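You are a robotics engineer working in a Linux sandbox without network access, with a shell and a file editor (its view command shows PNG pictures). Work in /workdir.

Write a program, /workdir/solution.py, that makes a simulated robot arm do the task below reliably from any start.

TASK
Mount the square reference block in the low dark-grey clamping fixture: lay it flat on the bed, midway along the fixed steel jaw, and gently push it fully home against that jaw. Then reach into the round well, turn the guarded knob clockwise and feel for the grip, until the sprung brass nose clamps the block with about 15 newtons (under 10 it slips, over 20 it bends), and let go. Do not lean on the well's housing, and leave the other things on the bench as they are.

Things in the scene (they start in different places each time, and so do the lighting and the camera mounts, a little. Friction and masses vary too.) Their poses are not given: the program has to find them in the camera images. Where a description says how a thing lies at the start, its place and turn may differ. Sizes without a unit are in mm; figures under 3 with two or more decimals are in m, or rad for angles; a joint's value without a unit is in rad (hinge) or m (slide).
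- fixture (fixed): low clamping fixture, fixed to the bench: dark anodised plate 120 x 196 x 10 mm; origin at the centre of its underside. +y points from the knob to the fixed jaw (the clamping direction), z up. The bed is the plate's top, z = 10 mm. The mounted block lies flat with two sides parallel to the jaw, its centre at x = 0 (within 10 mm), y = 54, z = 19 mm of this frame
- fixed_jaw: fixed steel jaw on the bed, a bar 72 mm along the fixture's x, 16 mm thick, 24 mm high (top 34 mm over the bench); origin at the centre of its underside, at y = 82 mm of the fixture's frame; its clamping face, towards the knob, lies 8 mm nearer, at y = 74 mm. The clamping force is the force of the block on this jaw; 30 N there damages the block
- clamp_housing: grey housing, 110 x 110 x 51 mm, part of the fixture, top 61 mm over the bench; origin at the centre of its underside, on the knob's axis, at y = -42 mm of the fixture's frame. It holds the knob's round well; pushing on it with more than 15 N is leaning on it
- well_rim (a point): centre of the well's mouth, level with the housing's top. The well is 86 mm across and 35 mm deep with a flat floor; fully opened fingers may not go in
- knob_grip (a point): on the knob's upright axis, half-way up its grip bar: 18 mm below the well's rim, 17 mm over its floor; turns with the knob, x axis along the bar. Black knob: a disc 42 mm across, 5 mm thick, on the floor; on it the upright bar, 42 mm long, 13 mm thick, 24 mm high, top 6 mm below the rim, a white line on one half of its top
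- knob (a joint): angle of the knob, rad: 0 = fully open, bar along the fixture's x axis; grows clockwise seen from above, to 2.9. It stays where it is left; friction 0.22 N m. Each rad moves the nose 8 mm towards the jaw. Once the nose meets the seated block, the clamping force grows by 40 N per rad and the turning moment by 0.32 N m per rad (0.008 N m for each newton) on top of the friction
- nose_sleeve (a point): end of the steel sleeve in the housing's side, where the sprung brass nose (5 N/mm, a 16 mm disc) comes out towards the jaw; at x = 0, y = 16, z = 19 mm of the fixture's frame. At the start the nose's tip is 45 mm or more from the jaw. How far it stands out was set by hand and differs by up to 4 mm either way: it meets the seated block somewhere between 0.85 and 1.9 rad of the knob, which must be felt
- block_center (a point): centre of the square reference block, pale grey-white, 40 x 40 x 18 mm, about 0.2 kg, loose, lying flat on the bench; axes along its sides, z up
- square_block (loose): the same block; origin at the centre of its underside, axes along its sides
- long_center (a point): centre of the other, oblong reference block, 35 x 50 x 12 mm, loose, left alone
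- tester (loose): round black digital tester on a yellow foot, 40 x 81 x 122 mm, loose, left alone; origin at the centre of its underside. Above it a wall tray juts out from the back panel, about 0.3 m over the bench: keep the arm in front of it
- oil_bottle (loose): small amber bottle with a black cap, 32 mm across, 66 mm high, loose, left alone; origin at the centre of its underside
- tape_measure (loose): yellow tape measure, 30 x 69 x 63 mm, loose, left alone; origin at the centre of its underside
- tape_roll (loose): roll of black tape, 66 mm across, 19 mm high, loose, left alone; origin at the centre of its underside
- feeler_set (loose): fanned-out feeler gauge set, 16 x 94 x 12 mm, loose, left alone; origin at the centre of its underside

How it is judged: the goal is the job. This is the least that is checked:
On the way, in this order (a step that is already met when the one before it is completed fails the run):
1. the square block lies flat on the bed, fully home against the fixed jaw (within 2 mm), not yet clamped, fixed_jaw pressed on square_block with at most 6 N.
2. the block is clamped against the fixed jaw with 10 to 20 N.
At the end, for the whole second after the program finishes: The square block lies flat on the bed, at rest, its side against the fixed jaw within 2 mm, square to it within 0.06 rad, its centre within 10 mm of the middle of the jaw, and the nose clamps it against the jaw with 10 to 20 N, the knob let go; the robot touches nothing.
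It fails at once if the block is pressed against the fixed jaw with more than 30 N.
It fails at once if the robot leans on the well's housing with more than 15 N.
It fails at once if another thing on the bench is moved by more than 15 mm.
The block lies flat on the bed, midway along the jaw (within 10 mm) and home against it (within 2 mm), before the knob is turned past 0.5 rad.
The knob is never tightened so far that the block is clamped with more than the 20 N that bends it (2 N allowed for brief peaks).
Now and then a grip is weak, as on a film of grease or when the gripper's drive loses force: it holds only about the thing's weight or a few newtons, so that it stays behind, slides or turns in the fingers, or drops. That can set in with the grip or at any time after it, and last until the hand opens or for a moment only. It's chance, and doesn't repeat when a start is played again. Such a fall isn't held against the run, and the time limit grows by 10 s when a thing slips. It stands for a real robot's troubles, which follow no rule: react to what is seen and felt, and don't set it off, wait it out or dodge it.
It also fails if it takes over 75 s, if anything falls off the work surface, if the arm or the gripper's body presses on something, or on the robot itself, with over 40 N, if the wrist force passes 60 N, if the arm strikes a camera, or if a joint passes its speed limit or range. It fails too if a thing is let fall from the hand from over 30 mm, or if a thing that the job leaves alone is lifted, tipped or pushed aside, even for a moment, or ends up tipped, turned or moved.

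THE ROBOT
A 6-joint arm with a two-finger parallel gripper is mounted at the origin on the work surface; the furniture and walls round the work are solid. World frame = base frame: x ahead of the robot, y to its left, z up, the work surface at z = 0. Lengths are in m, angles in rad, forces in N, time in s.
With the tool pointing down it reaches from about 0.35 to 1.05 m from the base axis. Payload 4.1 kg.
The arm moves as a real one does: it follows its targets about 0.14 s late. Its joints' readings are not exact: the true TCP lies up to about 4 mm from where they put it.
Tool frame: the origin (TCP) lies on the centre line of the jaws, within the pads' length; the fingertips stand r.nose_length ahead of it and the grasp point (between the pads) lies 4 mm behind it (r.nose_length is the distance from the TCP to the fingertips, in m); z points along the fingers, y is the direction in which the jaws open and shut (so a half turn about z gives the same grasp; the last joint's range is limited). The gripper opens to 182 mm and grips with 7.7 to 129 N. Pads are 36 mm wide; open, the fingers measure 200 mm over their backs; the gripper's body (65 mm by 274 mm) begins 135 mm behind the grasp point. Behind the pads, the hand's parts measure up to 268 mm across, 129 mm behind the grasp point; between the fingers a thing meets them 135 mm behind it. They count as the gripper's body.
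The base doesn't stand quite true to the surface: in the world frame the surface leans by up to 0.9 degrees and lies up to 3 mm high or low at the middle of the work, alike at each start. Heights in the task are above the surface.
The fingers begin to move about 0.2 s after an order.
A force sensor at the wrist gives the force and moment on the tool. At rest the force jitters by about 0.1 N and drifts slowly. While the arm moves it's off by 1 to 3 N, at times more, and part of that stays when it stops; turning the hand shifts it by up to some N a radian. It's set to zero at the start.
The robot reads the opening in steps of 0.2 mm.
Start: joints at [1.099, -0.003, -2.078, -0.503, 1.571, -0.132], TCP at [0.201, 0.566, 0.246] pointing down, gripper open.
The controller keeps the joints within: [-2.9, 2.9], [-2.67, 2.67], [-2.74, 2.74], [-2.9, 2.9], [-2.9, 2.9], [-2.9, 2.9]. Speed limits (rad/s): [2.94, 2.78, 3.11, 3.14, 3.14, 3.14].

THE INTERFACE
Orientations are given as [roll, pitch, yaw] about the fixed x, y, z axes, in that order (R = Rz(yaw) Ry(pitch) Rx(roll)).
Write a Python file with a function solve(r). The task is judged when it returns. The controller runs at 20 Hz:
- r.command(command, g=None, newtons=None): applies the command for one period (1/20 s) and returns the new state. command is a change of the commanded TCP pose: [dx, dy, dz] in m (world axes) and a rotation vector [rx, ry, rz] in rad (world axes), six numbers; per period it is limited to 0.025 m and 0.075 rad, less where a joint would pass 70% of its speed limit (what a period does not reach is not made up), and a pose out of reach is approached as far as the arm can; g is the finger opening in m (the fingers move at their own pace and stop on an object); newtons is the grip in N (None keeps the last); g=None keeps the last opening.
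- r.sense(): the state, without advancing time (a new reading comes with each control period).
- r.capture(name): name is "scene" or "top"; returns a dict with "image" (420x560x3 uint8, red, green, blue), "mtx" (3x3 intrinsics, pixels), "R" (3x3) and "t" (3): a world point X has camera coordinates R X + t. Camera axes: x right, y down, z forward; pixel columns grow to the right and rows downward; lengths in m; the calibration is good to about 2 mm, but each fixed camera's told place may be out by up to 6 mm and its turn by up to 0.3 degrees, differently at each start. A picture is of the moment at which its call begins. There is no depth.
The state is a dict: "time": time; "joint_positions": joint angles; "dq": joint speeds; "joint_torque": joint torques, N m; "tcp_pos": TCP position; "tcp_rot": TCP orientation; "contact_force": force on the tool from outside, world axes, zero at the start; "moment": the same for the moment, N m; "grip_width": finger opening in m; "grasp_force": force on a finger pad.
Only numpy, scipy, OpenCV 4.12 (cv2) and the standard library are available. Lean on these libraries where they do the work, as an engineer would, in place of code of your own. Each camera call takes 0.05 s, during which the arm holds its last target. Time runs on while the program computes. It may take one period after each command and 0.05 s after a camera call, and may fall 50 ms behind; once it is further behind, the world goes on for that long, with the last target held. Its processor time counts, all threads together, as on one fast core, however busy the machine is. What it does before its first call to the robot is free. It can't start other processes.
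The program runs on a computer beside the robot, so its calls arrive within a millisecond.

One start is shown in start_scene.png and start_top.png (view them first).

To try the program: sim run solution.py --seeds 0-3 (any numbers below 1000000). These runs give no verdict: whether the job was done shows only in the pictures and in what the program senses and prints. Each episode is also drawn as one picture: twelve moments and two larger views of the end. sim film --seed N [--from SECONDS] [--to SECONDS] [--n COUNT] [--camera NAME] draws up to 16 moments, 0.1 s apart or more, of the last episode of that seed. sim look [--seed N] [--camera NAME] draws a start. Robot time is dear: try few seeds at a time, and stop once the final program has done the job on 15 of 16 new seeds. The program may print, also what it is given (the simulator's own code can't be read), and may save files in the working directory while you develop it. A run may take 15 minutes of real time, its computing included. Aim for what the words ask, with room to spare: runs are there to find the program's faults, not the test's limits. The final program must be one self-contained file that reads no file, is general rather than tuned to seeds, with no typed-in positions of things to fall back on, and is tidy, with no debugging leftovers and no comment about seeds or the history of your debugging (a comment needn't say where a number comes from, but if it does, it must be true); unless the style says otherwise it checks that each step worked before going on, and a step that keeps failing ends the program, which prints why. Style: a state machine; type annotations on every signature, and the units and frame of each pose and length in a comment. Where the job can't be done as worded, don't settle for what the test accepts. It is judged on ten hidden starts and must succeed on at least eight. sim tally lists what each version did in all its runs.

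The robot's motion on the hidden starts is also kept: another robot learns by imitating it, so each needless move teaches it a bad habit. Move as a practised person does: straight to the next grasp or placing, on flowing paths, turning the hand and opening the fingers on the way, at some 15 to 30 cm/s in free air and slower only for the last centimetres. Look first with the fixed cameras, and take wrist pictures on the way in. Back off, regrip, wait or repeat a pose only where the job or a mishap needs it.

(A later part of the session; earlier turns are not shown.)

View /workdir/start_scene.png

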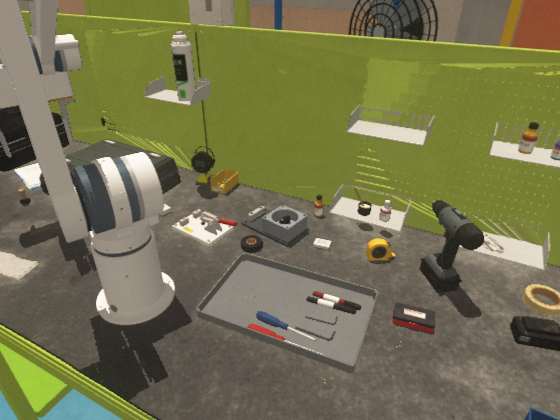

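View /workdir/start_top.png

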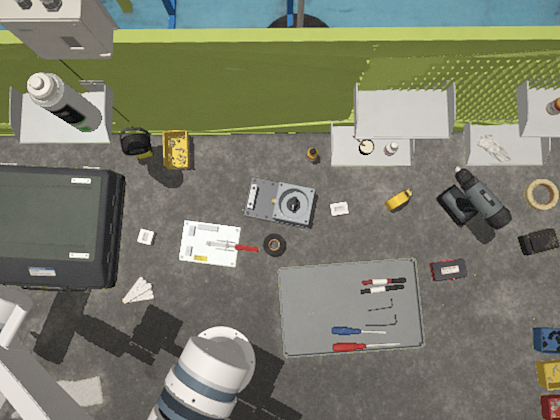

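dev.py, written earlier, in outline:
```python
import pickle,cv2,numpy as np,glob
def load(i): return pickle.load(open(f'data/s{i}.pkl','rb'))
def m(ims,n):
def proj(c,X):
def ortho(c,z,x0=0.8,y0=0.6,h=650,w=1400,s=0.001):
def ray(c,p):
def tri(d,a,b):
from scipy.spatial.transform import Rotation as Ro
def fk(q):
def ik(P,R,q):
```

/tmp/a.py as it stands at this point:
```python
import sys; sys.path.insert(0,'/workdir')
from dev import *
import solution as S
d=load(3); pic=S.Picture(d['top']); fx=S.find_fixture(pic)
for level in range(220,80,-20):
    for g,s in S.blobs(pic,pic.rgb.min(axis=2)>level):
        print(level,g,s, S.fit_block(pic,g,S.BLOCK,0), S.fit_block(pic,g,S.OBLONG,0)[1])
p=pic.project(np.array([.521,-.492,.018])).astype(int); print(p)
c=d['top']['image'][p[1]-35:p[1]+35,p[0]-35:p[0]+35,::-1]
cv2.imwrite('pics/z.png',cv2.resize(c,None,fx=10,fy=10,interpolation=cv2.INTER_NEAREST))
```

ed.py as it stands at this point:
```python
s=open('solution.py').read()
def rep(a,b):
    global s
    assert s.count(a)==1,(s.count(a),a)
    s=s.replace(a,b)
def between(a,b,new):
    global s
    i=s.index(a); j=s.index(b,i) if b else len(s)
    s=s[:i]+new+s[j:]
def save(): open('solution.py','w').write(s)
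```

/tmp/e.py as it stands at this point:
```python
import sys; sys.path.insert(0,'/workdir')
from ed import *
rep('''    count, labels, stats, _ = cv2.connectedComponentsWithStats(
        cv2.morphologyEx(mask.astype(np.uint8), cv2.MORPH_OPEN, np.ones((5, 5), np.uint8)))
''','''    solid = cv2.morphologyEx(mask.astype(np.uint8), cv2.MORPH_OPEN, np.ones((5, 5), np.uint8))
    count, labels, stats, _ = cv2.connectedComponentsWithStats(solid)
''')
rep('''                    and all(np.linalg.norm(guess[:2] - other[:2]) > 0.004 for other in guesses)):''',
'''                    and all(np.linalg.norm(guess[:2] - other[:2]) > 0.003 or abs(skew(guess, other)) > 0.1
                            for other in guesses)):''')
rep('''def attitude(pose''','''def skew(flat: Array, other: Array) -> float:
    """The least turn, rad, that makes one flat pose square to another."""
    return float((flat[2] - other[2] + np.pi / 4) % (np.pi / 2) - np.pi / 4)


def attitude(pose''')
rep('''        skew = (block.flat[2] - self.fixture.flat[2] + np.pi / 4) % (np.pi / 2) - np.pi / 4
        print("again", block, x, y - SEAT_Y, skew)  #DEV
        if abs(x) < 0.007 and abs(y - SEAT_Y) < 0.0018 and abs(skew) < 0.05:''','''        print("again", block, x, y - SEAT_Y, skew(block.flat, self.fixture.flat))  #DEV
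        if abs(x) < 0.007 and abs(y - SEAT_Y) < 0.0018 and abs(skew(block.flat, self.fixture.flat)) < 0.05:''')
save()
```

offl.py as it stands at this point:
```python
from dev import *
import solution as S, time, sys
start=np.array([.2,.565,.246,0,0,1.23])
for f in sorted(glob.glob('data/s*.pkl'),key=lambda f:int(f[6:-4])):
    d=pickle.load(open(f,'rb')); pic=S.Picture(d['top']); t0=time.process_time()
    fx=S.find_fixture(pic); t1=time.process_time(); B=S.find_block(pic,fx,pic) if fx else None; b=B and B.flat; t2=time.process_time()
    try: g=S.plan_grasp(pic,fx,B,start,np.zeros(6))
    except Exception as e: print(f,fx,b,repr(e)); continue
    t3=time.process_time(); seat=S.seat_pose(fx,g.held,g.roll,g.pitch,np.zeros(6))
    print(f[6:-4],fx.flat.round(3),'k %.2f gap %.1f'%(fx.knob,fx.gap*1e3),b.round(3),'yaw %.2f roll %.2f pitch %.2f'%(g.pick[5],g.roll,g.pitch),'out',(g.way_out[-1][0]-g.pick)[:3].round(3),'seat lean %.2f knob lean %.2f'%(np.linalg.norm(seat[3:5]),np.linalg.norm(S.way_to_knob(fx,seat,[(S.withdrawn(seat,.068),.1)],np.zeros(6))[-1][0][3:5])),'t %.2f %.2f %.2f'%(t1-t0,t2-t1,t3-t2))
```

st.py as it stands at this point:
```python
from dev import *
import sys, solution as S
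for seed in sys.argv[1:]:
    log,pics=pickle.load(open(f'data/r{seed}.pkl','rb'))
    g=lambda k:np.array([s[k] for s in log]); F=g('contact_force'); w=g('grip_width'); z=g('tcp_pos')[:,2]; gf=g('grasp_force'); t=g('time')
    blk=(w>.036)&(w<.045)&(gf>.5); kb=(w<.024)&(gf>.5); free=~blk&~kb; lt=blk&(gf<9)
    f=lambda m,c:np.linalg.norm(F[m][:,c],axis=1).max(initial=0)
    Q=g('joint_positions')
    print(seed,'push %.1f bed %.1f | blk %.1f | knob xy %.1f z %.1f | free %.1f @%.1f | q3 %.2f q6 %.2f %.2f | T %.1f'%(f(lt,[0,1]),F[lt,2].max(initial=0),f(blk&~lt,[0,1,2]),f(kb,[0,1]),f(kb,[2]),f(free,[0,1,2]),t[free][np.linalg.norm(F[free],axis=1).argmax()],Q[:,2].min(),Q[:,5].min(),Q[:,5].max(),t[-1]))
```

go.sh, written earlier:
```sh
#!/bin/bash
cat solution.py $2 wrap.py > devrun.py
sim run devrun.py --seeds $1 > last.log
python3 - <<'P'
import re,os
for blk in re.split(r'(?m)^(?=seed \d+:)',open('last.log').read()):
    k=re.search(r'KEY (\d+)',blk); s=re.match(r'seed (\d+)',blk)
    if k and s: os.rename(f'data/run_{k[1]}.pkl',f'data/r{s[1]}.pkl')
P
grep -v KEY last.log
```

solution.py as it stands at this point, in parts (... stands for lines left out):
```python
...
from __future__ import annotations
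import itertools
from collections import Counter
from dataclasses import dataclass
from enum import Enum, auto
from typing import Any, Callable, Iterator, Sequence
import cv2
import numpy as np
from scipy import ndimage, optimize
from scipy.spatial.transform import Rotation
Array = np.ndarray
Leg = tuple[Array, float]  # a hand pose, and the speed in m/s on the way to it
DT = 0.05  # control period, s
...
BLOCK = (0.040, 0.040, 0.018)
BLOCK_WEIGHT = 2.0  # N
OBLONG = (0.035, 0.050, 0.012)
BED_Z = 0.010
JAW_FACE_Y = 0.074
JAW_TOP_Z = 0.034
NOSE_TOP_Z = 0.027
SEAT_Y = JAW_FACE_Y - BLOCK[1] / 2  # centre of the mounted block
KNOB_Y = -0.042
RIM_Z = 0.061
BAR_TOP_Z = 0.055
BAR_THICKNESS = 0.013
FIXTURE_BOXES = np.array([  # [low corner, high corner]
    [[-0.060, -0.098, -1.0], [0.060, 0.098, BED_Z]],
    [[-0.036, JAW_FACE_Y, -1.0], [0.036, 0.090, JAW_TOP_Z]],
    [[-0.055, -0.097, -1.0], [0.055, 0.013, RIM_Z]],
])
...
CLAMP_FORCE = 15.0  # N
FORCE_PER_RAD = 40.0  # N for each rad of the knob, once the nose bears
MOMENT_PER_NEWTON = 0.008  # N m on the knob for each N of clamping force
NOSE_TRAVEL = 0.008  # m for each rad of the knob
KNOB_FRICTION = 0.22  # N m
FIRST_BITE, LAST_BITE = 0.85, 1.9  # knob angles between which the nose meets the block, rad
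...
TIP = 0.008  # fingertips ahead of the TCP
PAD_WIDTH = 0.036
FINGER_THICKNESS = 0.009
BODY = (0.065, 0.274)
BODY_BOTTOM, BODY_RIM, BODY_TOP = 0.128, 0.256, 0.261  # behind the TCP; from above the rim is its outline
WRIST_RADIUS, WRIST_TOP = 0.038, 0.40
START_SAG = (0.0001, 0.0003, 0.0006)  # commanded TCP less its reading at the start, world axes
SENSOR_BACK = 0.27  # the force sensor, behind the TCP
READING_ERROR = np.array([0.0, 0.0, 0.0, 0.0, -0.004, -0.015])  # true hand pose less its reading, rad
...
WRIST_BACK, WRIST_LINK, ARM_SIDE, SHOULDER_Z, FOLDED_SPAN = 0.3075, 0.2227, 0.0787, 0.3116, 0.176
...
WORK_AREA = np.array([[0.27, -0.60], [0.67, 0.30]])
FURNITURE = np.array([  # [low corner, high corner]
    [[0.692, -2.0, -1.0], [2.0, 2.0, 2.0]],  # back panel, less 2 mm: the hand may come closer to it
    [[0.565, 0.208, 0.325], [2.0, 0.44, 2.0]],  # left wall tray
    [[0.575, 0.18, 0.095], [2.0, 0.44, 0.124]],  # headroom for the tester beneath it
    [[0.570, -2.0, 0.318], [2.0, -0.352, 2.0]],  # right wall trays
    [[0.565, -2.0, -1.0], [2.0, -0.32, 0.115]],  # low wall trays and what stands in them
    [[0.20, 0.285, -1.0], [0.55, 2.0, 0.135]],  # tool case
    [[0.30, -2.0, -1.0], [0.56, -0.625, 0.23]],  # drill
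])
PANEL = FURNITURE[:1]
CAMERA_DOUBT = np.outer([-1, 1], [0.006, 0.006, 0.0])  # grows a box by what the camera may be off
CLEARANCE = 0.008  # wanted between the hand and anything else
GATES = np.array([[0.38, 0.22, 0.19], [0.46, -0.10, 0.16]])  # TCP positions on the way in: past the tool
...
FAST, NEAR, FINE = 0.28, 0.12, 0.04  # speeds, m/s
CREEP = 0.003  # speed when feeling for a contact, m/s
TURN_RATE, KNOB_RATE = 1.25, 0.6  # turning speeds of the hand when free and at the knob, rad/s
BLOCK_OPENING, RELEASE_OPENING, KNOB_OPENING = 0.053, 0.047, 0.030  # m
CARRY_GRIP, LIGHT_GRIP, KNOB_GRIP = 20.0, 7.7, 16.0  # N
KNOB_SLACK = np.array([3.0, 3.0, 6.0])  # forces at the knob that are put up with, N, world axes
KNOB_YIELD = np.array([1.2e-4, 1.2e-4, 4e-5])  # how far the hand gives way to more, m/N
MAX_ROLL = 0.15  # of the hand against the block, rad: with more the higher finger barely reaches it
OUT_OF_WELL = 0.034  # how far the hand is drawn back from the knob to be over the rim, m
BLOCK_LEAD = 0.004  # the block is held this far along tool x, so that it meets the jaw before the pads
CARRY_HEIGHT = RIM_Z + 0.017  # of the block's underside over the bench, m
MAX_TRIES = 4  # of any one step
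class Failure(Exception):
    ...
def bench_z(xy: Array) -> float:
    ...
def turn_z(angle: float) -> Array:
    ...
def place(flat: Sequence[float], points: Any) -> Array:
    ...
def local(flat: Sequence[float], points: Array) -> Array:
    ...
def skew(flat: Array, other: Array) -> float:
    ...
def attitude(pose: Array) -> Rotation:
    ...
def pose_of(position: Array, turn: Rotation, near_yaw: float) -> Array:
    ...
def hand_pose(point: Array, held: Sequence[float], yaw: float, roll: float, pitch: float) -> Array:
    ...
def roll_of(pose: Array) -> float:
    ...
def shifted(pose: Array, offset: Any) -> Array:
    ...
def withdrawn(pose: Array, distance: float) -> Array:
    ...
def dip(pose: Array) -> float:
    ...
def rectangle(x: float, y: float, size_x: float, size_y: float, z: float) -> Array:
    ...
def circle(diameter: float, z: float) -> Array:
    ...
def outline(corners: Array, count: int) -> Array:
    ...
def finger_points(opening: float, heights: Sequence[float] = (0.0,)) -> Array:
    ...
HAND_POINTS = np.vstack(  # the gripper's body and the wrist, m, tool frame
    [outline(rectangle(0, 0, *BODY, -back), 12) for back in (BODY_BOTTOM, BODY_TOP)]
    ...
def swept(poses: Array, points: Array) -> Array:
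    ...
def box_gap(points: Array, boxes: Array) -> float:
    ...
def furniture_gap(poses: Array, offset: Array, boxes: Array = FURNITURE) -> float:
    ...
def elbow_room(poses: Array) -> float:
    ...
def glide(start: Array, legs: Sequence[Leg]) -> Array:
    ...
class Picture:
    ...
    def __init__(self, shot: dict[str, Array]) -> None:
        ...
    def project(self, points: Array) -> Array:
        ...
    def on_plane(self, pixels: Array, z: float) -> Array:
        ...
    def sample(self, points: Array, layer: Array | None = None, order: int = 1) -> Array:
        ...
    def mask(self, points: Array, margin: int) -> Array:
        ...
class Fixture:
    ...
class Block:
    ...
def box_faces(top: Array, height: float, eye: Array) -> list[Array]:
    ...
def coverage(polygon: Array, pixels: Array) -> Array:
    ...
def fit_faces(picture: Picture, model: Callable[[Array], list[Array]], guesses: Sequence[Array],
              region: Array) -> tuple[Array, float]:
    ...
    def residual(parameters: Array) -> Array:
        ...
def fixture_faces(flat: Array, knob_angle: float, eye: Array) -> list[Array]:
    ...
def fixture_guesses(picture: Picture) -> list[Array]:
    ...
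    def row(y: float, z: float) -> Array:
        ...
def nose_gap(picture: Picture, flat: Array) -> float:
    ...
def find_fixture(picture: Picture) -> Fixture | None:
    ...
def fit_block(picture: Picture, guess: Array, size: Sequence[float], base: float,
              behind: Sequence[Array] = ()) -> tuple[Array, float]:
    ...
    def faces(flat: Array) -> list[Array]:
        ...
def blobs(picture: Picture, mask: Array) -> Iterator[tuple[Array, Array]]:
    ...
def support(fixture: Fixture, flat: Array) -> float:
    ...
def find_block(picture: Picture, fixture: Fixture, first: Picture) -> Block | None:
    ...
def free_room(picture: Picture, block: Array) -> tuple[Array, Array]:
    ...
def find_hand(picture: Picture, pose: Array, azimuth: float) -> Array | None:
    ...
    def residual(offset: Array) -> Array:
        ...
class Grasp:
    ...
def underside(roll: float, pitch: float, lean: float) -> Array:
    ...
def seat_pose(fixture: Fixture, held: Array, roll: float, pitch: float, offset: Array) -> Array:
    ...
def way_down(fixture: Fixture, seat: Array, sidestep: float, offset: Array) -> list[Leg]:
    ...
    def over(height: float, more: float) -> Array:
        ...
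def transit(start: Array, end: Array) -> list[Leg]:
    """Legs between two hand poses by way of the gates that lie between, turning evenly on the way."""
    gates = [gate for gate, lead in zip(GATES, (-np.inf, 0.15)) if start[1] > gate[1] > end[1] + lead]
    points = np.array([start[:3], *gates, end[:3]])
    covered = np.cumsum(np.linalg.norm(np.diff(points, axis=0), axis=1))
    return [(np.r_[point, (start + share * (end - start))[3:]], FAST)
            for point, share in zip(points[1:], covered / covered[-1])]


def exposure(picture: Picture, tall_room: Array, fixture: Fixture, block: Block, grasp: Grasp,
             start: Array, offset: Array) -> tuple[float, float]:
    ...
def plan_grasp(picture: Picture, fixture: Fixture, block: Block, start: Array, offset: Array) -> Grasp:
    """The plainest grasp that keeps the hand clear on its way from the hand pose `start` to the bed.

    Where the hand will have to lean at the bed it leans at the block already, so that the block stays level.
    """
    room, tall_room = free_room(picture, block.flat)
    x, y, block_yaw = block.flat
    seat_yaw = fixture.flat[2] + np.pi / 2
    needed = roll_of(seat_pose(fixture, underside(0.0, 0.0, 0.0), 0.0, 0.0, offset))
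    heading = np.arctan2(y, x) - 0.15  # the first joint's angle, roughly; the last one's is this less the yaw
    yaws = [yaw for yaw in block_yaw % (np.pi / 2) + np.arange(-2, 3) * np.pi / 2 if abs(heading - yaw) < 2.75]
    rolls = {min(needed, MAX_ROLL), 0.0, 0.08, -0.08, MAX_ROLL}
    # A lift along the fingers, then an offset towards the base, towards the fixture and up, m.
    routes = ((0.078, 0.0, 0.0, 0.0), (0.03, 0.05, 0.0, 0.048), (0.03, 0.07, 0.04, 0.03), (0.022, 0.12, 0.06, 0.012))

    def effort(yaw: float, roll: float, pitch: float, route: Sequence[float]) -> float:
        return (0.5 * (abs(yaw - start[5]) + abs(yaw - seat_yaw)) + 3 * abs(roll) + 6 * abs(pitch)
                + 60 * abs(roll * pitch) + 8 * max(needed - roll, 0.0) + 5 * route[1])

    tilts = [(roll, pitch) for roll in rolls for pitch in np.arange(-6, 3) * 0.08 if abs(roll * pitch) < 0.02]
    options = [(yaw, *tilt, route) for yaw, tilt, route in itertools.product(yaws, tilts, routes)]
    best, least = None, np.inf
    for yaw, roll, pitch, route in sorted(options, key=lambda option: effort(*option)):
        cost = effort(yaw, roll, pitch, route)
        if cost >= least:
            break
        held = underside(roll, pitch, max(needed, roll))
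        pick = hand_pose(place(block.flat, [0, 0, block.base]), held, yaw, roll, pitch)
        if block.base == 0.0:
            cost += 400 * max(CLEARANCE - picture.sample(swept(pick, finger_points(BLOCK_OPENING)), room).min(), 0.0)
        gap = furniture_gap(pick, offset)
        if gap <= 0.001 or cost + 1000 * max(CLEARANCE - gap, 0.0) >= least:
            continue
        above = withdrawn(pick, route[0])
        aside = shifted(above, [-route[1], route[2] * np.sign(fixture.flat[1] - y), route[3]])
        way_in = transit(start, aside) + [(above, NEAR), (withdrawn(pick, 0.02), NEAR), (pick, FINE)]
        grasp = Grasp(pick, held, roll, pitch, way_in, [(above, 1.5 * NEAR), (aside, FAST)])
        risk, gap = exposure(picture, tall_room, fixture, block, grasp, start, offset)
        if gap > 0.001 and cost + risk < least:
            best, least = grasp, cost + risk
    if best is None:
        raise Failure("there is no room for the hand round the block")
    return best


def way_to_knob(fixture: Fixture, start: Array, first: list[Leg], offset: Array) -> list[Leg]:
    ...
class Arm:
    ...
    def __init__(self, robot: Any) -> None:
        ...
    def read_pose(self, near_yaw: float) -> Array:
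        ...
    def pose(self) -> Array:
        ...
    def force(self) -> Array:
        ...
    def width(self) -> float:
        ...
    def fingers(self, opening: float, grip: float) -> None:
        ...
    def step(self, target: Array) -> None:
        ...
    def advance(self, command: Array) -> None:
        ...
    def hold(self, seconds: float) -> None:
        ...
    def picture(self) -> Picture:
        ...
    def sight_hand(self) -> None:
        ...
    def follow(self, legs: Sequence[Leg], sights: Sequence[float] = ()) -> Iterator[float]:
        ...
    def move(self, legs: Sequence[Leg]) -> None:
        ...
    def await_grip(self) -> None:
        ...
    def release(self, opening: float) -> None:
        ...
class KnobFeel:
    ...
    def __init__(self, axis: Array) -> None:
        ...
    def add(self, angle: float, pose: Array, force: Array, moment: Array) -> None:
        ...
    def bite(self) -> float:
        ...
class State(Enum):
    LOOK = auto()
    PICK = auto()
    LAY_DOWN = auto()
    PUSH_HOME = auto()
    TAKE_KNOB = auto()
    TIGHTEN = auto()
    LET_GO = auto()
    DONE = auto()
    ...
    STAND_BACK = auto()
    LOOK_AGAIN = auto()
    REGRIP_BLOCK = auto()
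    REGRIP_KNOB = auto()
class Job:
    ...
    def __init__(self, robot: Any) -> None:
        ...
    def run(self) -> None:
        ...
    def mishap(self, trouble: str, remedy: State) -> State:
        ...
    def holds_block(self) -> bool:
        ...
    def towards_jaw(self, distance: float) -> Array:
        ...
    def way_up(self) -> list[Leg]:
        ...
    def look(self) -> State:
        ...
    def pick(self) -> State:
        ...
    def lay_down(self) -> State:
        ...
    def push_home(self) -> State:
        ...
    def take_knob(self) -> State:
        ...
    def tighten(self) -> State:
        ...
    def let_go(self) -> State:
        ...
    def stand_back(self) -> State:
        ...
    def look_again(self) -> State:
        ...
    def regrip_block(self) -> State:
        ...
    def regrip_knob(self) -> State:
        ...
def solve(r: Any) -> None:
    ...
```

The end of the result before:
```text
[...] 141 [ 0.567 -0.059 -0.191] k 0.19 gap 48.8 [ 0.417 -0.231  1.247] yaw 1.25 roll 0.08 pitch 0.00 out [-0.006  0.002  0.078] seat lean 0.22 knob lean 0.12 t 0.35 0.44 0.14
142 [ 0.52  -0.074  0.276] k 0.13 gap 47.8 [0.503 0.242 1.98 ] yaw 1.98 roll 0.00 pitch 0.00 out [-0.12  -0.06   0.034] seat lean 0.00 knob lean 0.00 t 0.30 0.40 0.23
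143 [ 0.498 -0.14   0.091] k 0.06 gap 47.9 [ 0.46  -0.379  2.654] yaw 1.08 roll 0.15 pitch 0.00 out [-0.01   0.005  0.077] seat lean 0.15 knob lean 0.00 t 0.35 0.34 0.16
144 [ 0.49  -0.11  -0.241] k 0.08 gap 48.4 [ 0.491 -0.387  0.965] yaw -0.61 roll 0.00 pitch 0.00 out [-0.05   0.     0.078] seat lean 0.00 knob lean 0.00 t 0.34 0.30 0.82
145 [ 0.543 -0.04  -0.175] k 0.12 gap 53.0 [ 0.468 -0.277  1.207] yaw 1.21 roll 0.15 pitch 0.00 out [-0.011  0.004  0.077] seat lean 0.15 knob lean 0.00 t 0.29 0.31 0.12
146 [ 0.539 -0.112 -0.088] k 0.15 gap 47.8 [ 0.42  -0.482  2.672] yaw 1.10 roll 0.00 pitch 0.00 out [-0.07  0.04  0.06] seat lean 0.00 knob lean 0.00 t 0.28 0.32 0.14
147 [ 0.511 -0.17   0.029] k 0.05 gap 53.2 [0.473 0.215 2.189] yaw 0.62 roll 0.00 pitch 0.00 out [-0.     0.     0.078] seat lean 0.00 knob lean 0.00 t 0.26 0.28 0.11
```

```bash
cd /workdir && export OMP_NUM_THREADS=1 OPENBLAS_NUM_THREADS=1 && cat > /tmp/a.py <<'E'
import sys; sys.path.insert(0,'/workdir')
from dev import *
import solution as S
d=load(103)
cv2.imwrite('pics/z.png',cv2.resize(np.hstack([d['top']['image'],d['scene']['image']])[...,::-1],None,fx=1.7,fy=1.7,interpolation=cv2.INTER_CUBIC))
pic=S.Picture(d['top']); fx=S.find_fixture(pic); B=S.find_block(pic,fx,pic)
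for yaw in (0.707,2.277,-0.864):
  for roll in (0,.08,.15,.25,.35):
    print(yaw,roll,[round(1e3*S.furniture_gap(S.hand_pose(S.place(B.flat,[0,0,0]),S.underside(roll,p,roll),yaw,roll,p),np.zeros(6))) for p in np.arange(-6,7)*.08])
E
python3 /tmp/a.py
```

View /workdir/pics/z.png

```text
0.707 0 [-118, -105, -91, -77, -62, -47, -32, -23, -14, -5, 4, 14, 23]
0.707 0.08 [-105, -92, -77, -63, -48, -32, -24, -15, -6, 3, 13, 23, 32]
0.707 0.15 [-95, -80, -65, -50, -35, -24, -17, -7, 2, 12, 21, 31, 41]
0.707 0.25 [-78, -63, -48, -32, -21, -13, -5, 5, 14, 24, 34, 44, 54]
0.707 0.35 [-61, -45, -42, -31, -10, -1, 7, 18, 28, 38, 48, 58, 68]
2.277 0 [-10, -17, -23, -30, -36, -43, -49, -63, -77, -91, -105, -118, -131]
2.277 0.08 [-1, -7, -14, -21, -27, -34, -40, -47, -61, -75, -89, -103, -117]
2.277 0.15 [9, 2, -4, -11, -18, -25, -31, -39, -47, -60, -75, -90, -104]
2.277 0.25 [24, 17, 10, 3, -4, -11, -18, -26, -34, -42, -54, -69, -85]
2.277 0.35 [36, 33, 26, 19, 12, 4, -3, -11, -20, -29, -38, -48, -64]
-0.864 0 [-117, -106, -94, -82, -69, -57, -44, -36, -29, -21, -13, -5, -10]
-0.864 0.08 [-132, -121, -110, -98, -85, -73, -60, -46, -37, -29, -21, -13, -14]
-0.864 0.15 [-144, -134, -123, -111, -99, -87, -74, -60, -45, -36, -28, -20, -14]
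-0.864 0.25 [-161, -152, -142, -130, -119, -106, -93, -79, -64, -49, -37, -39, -26]
-0.864 0.35 [-178, -169, -159, -148, -137, -124, -111, -97, -83, -67, -51, -44, -45]
```

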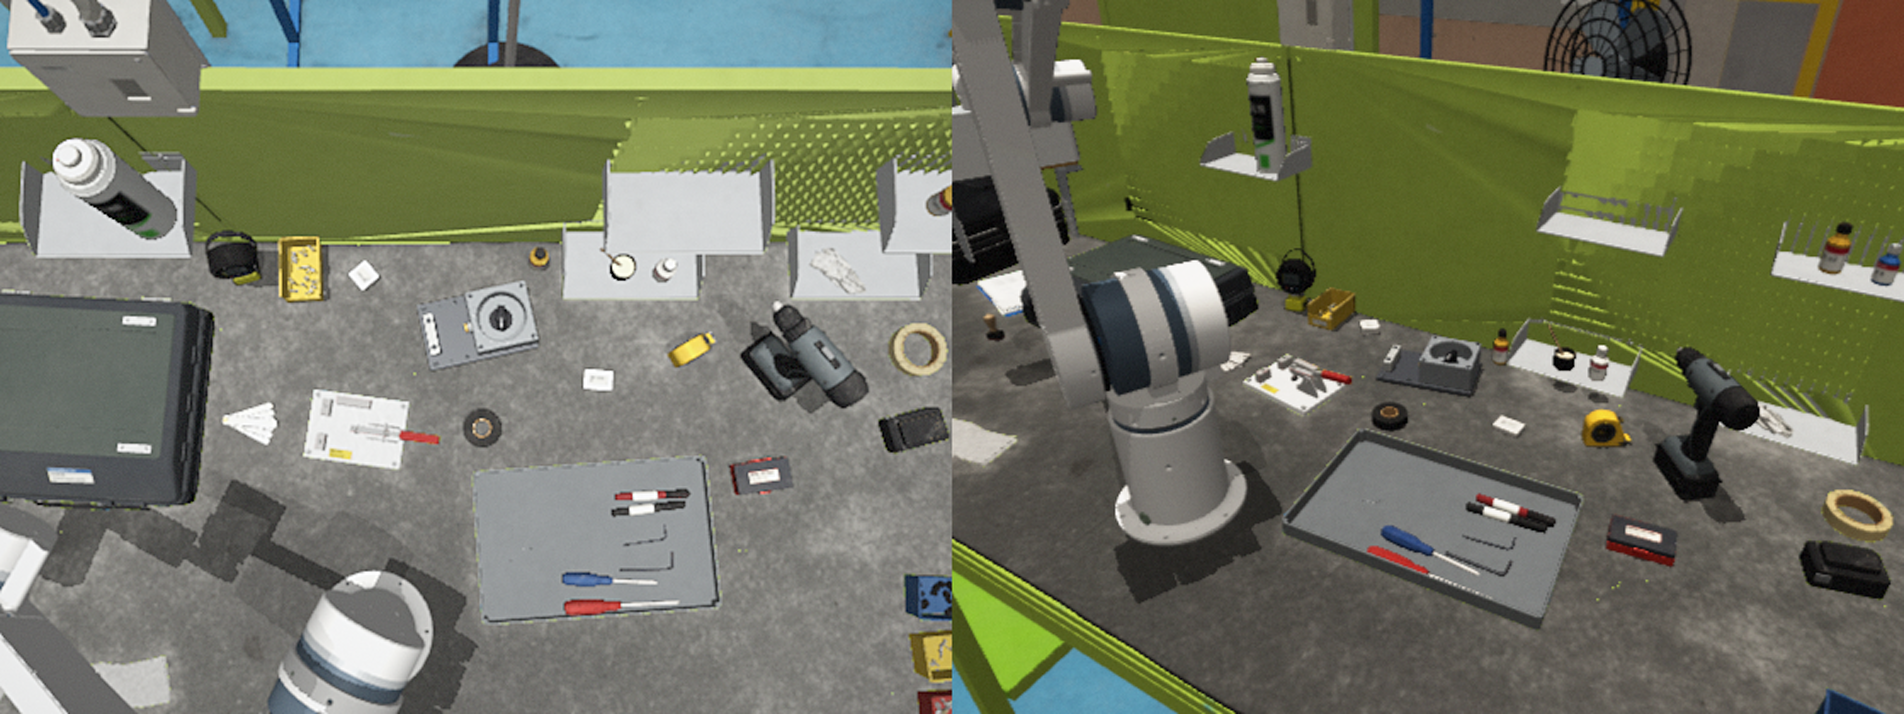

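```bash
cd /workdir && export OMP_NUM_THREADS=1 OPENBLAS_NUM_THREADS=1 && cat > /tmp/a.py <<'E'
import sys; sys.path.insert(0,'/workdir')
from dev import *
import solution as S
from solution import *
d=load(103)
pic=S.Picture(d['top']); fx=S.find_fixture(pic); B=S.find_block(pic,fx,pic)
ex=S.exposure
def e2(picture,tall_room,fixture,block,grasp,start,offset):
    held=grasp.held
    seat=seat_pose(fixture, held, grasp.roll, grasp.pitch, offset)
    over_bed = way_down(fixture, seat, 0.0, offset)[:1]
    outbound = glide(grasp.pick, grasp.way_out + over_bed)[::2]
    inb=glide(start, grasp.way_in)[::-2]
    o=[]
    for poses in (inb,outbound):
        low = swept(poses, finger_points(BLOCK_OPENING, (0.0, 0.03, 0.06)))
        hand = np.vstack([swept(poses, HAND_POINTS), low])
        o+=[[round(1e3*box_gap(hand,FURNITURE[i:i+1])) for i in range(3)],round(1e3*elbow_room(poses)),round(1e3*box_gap(local(fixture.flat, low), FIXTURE_BOXES))]
    print(round(grasp.pick[5],2),grasp.roll,round(grasp.pitch,2),(grasp.way_out[-1][0]-grasp.pick)[:3].round(3),o)
    return ex(picture,tall_room,fixture,block,grasp,start,offset)
S.exposure=e2
S.plan_grasp(pic,fx,B,np.array([.2,.565,.246,0,0,1.23]),np.zeros(6))
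E
python3 /tmp/a.py 2>&1 | tail -30
```

```text
-2.43 0.0 -0.48 [-0.027 -0.023  0.069] [[8, 30, 52], -4, 54, [8, 97, 68], 83, 29]
-2.43 2.449293598294707e-16 -0.48 [-0.027 -0.023  0.069] [[8, 30, 52], -4, 54, [8, 97, 68], 83, 29]
-2.43 0.0 -0.48 [-0.061 -0.009  0.075] [[8, 34, 58], -12, 48, [8, 92, 68], 61, 28]
-2.43 2.449293598294707e-16 -0.48 [-0.061 -0.009  0.075] [[8, 34, 58], -12, 48, [8, 92, 68], 61, 28]
-2.43 0.0 -0.48 [-0.081 -0.049  0.057] [[8, 42, 68], -21, 30, [8, 106, 68], 47, 28]
-2.43 2.449293598294707e-16 -0.48 [-0.081 -0.049  0.057] [[8, 42, 68], -21, 30, [8, 106, 68], 47, 28]
-2.43 0.0 -0.48 [-0.128 -0.067  0.032] [[8, 56, 68], -44, 21, [8, 113, 68], 9, 12]
-2.43 2.449293598294707e-16 -0.48 [-0.128 -0.067  0.032] [[8, 56, 68], -44, 21, [8, 113, 68], 9, 12]
Traceback (most recent call last):
  File "/tmp/a.py", line 22, in <module>
    S.plan_grasp(pic,fx,B,np.array([.2,.565,.246,0,0,1.23]),np.zeros(6))
    ~~~~~~~~~~~~^^^^^^^^^^^^^^^^^^^^^^^^^^^^^^^^^^^^^^^^^^^^^^^^^^^^^^^^
  File "/workdir/solution.py", line 629, in plan_grasp
    raise Failure("there is no room for the hand round the block")
solution.Failure: there is no room for the hand round the block
```

```bash
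cd /workdir && export OMP_NUM_THREADS=1 OPENBLAS_NUM_THREADS=1 && cat > /tmp/e.py <<'E'
import sys; sys.path.insert(0,'/workdir')
from ed import *
rep('''    """Legs between two hand poses by way of the gates that lie between, turning evenly on the way."""
    gates = [gate for gate, lead in zip(GATES, (-np.inf, 0.15)) if start[1] > gate[1] > end[1] + lead]
''','''    """Legs between two hand poses by way of the gates that lie between, turning evenly and leaning late."""
    gates = [gate for gate, lead in zip(GATES, (-np.inf, 0.15)) if start[1] > gate[1] > end[1] + lead]
''')
rep('''    return [(np.r_[point, (start + share * (end - start))[3:]], FAST)''','''    return [(np.r_[point, start[3:] + [share ** 3, share ** 3, share] * (end - start)[3:]], FAST)''')
rep('''    rolls = {min(needed, MAX_ROLL), 0.0, 0.08, -0.08, MAX_ROLL}''','''    rolls = {round(min(needed, MAX_ROLL), 2), 0.0, 0.08, -0.08, MAX_ROLL}''')
save()
E
python3 /tmp/e.py; python3 offl.py > o3.log; grep -e '^103' -e Fail -e '^15 ' -e '^3 ' -e ^139 -e ^107 -e '^0 ' o3.log; ./go.sh 103,133,121,120 | grep -v -e drawn -e '^....[A-Z_]*.[0-9.]*$' -e printed; python3 st.py 103 133 121 120
```

```text
0 [ 0.511 -0.121 -0.294] k 0.04 gap 48.7 [ 0.486 -0.296  1.186] yaw 1.19 roll 0.00 pitch -0.16 out [0.005 0.012 0.077] seat lean 0.16 knob lean 0.00 t 0.29 0.33 0.23
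3 [ 0.569 -0.05   0.057] k 0.17 gap 48.1 [ 0.521 -0.492  2.408] yaw 0.84 roll 0.08 pitch 0.08 out [-0.122  0.06   0.034] seat lean 0.17 knob lean 0.20 t 0.30 0.33 1.26
15 [ 0.576 -0.109 -0.268] k 0.18 gap 52.9 [0.55  0.218 2.167] yaw 0.59 roll -0.08 pitch 0.16 out [-0.122 -0.063  0.034] seat lean 0.30 knob lean 0.16 t 0.30 0.40 1.12
103 [ 0.523 -0.164  0.218] k 0.20 gap 51.1 [0.613 0.038 0.707] yaw -2.43 roll 0.00 pitch -0.48 out [-0.027 -0.023  0.069] seat lean 0.48 knob lean 0.00 t 0.29 0.42 0.52
107 [ 0.552 -0.088  0.14 ] k 0.08 gap 49.3 [ 0.499 -0.377  2.279] yaw 0.71 roll 0.01 pitch 0.16 out [-0.074  0.037  0.06 ] seat lean 0.16 knob lean 0.11 t 0.45 0.48 0.95
139 [ 0.49  -0.149 -0.253] k 0.24 gap 51.9 [ 0.53  -0.39   2.601] yaw -0.54 roll 0.00 pitch 0.16 out [-0.054  0.002  0.078] seat lean 0.16 knob lean 0.00 t 0.37 0.31 1.37
seed 103: ran (20.6 s, 0.5 s of it while the program computed)
  peaks (forces smoothed over 0.04 s; joint_speed as a share of its limit): {'wrist_N': 16.3, 'joint_speed': 0.39}
    Fixture(flat=array([ 0.5232, -0.1641,  0.2185]), knob=0.20116939495765396, gap=0.051140189091687355) Block(flat=array([0.613 , 0.038 , 0.7067]), base=0.0) -2.434851645028365 0.0 -0.48
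    sight 3.75 [1.2124 7.3761] [1.2124 7.3761]
    sight 4.05 [-0.3937 -0.2783] [0.8187 7.0979]
    pick err [-0.1886  0.1736 -0.2498 -0.3597  1.1388  0.1781] 0.039732
    sight 9.35 [ 0.8507 -0.2138] [1.6694 6.8841]
    bed at [ 1.7339 -2.9131  1.4996  0.7949 -2.0541 -0.7203] [-1.442   1.0232  5.1866] 0.039963
    jaw at -2.8212305909553566 [-0.3464 -6.372  -1.4742] 0.039963
    sight 13.8 [-1.561   0.6961] [0.1084 7.5801]
    knob [ 0.5322 -0.2051  0.0479 -0.     -0.02    0.0173] [-1.0571 -0.722  -0.1985 -0.2925  0.0193 -2.0814] [ -1.5821 -13.7333  -7.3932] 0.012936
    bite 1.5850000000000009 gap says 1.593693031418573
    Clamped with about 14.5 N, by feel
seed 133: ran (21.91 s, 0.81 s of it while the program computed)
  peaks (forces smoothed over 0.04 s; joint_speed as a share of its limit): {'wrist_N': 25.41, 'joint_speed': 0.36}
    Fixture(flat=array([ 0.5958, -0.0275,  0.0493]), knob=0.17257649961866384, gap=0.051907488540190186) Block(flat=array([ 0.5092, -0.3963,  1.0328]), base=0.0) 1.0327703042113185 0.0 0.0
    sight 5.31 [3.2703 0.0061] [3.2703 0.0061]
    sight 5.61 None [3.2703 0.0061]
    pick err [ 0.7661 -0.176   0.4763  0.3358 -1.6193  0.081 ] 0.039963
    sight 9.06 [2.93   0.9005] [6.2003 0.9066]
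    bed at [-0.0163 -3.1713  1.7365  0.5996  0.7783  0.0623] [-0.4766 -0.2614  0.1393] 0.039963
    jaw at -0.88270375323094 [-0.1247 -3.5954 -0.0786] 0.039963
    sight 13.61 [-0.9772  0.1008] [5.2231 1.0074]
    knob [ 0.5974 -0.0694  0.0483 -0.     -0.33   -0.1233] [ 0.1373  0.4656  0.1786  1.8731 -1.1633 -0.0616] [-0.7329 -2.0028  2.5199] 0.01386
    bite 1.6500000000000008 gap says 1.661012567142437
    Clamped with about 14.4 N, by feel
seed 121: ran (20.87 s, 0.37 s of it while the program computed)
  peaks (forces smoothed over 0.04 s; joint_speed as a share of its limit): {'wrist_N': 15.52, 'joint_speed': 0.36}
    Fixture(flat=array([ 0.5854, -0.0838,  0.0455]), knob=0.1439620637489437, gap=0.04782846862817251) Block(flat=array([ 0.5054, -0.3691,  1.539 ]), base=0.0) 1.5389944624420941 0.08 0.0
    sight 4.77 [-5.42   -7.0412] [-5.42   -7.0412]
    sight 5.07 [-0.9066 -0.0718] [-6.3266 -7.113 ]
    pick err [ 0.2525 -0.3744  0.3714 -0.3309 -0.1842  0.0573] 0.040194
    sight 8.32 [ 3.3038 -0.4877] [-3.0229 -7.6007]
    bed at [ 0.2531 -3.0892 -0.0766  0.5198 -0.2183  0.0857] [-0.0865  0.0338 -0.6255] 0.040425
    jaw at 0.1578954521866274 [ 0.8436 -2.6469 -1.7127] 0.040425
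    sight 13.97 [-0.4133  0.4851] [-3.4362 -7.1156]
    knob [ 0.5869 -0.1258  0.0481 -0.     -0.32   -0.0985] [ 0.3935  1.2635  0.2222  3.0119 -1.5436  1.0856] [-2.7948  0.6898  2.3394] 0.013398
    bite 1.0900000000000003 gap says 1.1225206422705076
    Clamped with about 14.5 N, by feel
seed 120: ran (20.73 s, 0.38 s of it while the program computed)
  peaks (forces smoothed over 0.04 s; joint_speed as a share of its limit): {'wrist_N': 46.09, 'joint_speed': 0.39}
    Fixture(flat=array([ 0.5475, -0.2023,  0.0961]), knob=0.005483366162862047, gap=0.05050513465332081) Block(flat=array([0.4621, 0.2198, 0.7513]), base=0.0) 0.7513165748211783 0.0 0.0
    sight 2.53 [ 0.2078 -8.8893] [ 0.2078 -8.8893]
    sight 2.83 [ 0.2297 -0.2229] [ 0.4376 -9.1123]
    pick err [-1.1545  0.8963 -0.4107  0.4144  0.7699  1.6918] 0.039963
    sight 6.08 [-1.8493  1.3278] [-1.4117 -7.7844]
    bed at [-0.5671 -2.6794  0.5325  0.0244  1.4228  0.607 ] [ 0.5493  0.0699 -0.4252] 0.039963
    jaw at 1.3105575761027681 [ 0.1299 -2.5045 -1.8767] 0.039963
    sight 12.48 [-0.0155  0.6154] [-1.4272 -7.169 ]
    knob [ 0.5512 -0.2441  0.0476 -0.     -0.21    0.0906] [-0.7585 -0.6793 -0.2118  1.7499 -0.6749 -2.9954] [-16.4114  14.1622   0.7433] 0.019866
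    13.6 s: the grip on the knob is not firm
    bite 1.3300000000000005 gap says 1.3186251978279628
    Clamped with about 14.5 N, by feel
103 push 13.2 bed 6.5 | blk 3.8 | knob xy 15.3 z 8.2 | free 2.5 @0.9 | q3 -2.64 q6 -1.99 2.21 | T 19.2
133 push 3.8 bed 0.4 | blk 4.2 | knob xy 25.6 z 7.9 | free 3.2 @1.2 | q3 -2.58 q6 -1.92 1.67 | T 20.5
121 push 4.0 bed 1.3 | blk 4.9 | knob xy 18.0 z 7.0 | free 3.3 @0.7 | q3 -2.60 q6 -2.42 1.03 | T 19.5
120 push 8.2 bed 8.3 | blk 4.5 | knob xy 47.1 z 22.1 | free 3.1 @2.6 | q3 -2.49 q6 -2.09 1.01 | T 19.3
```

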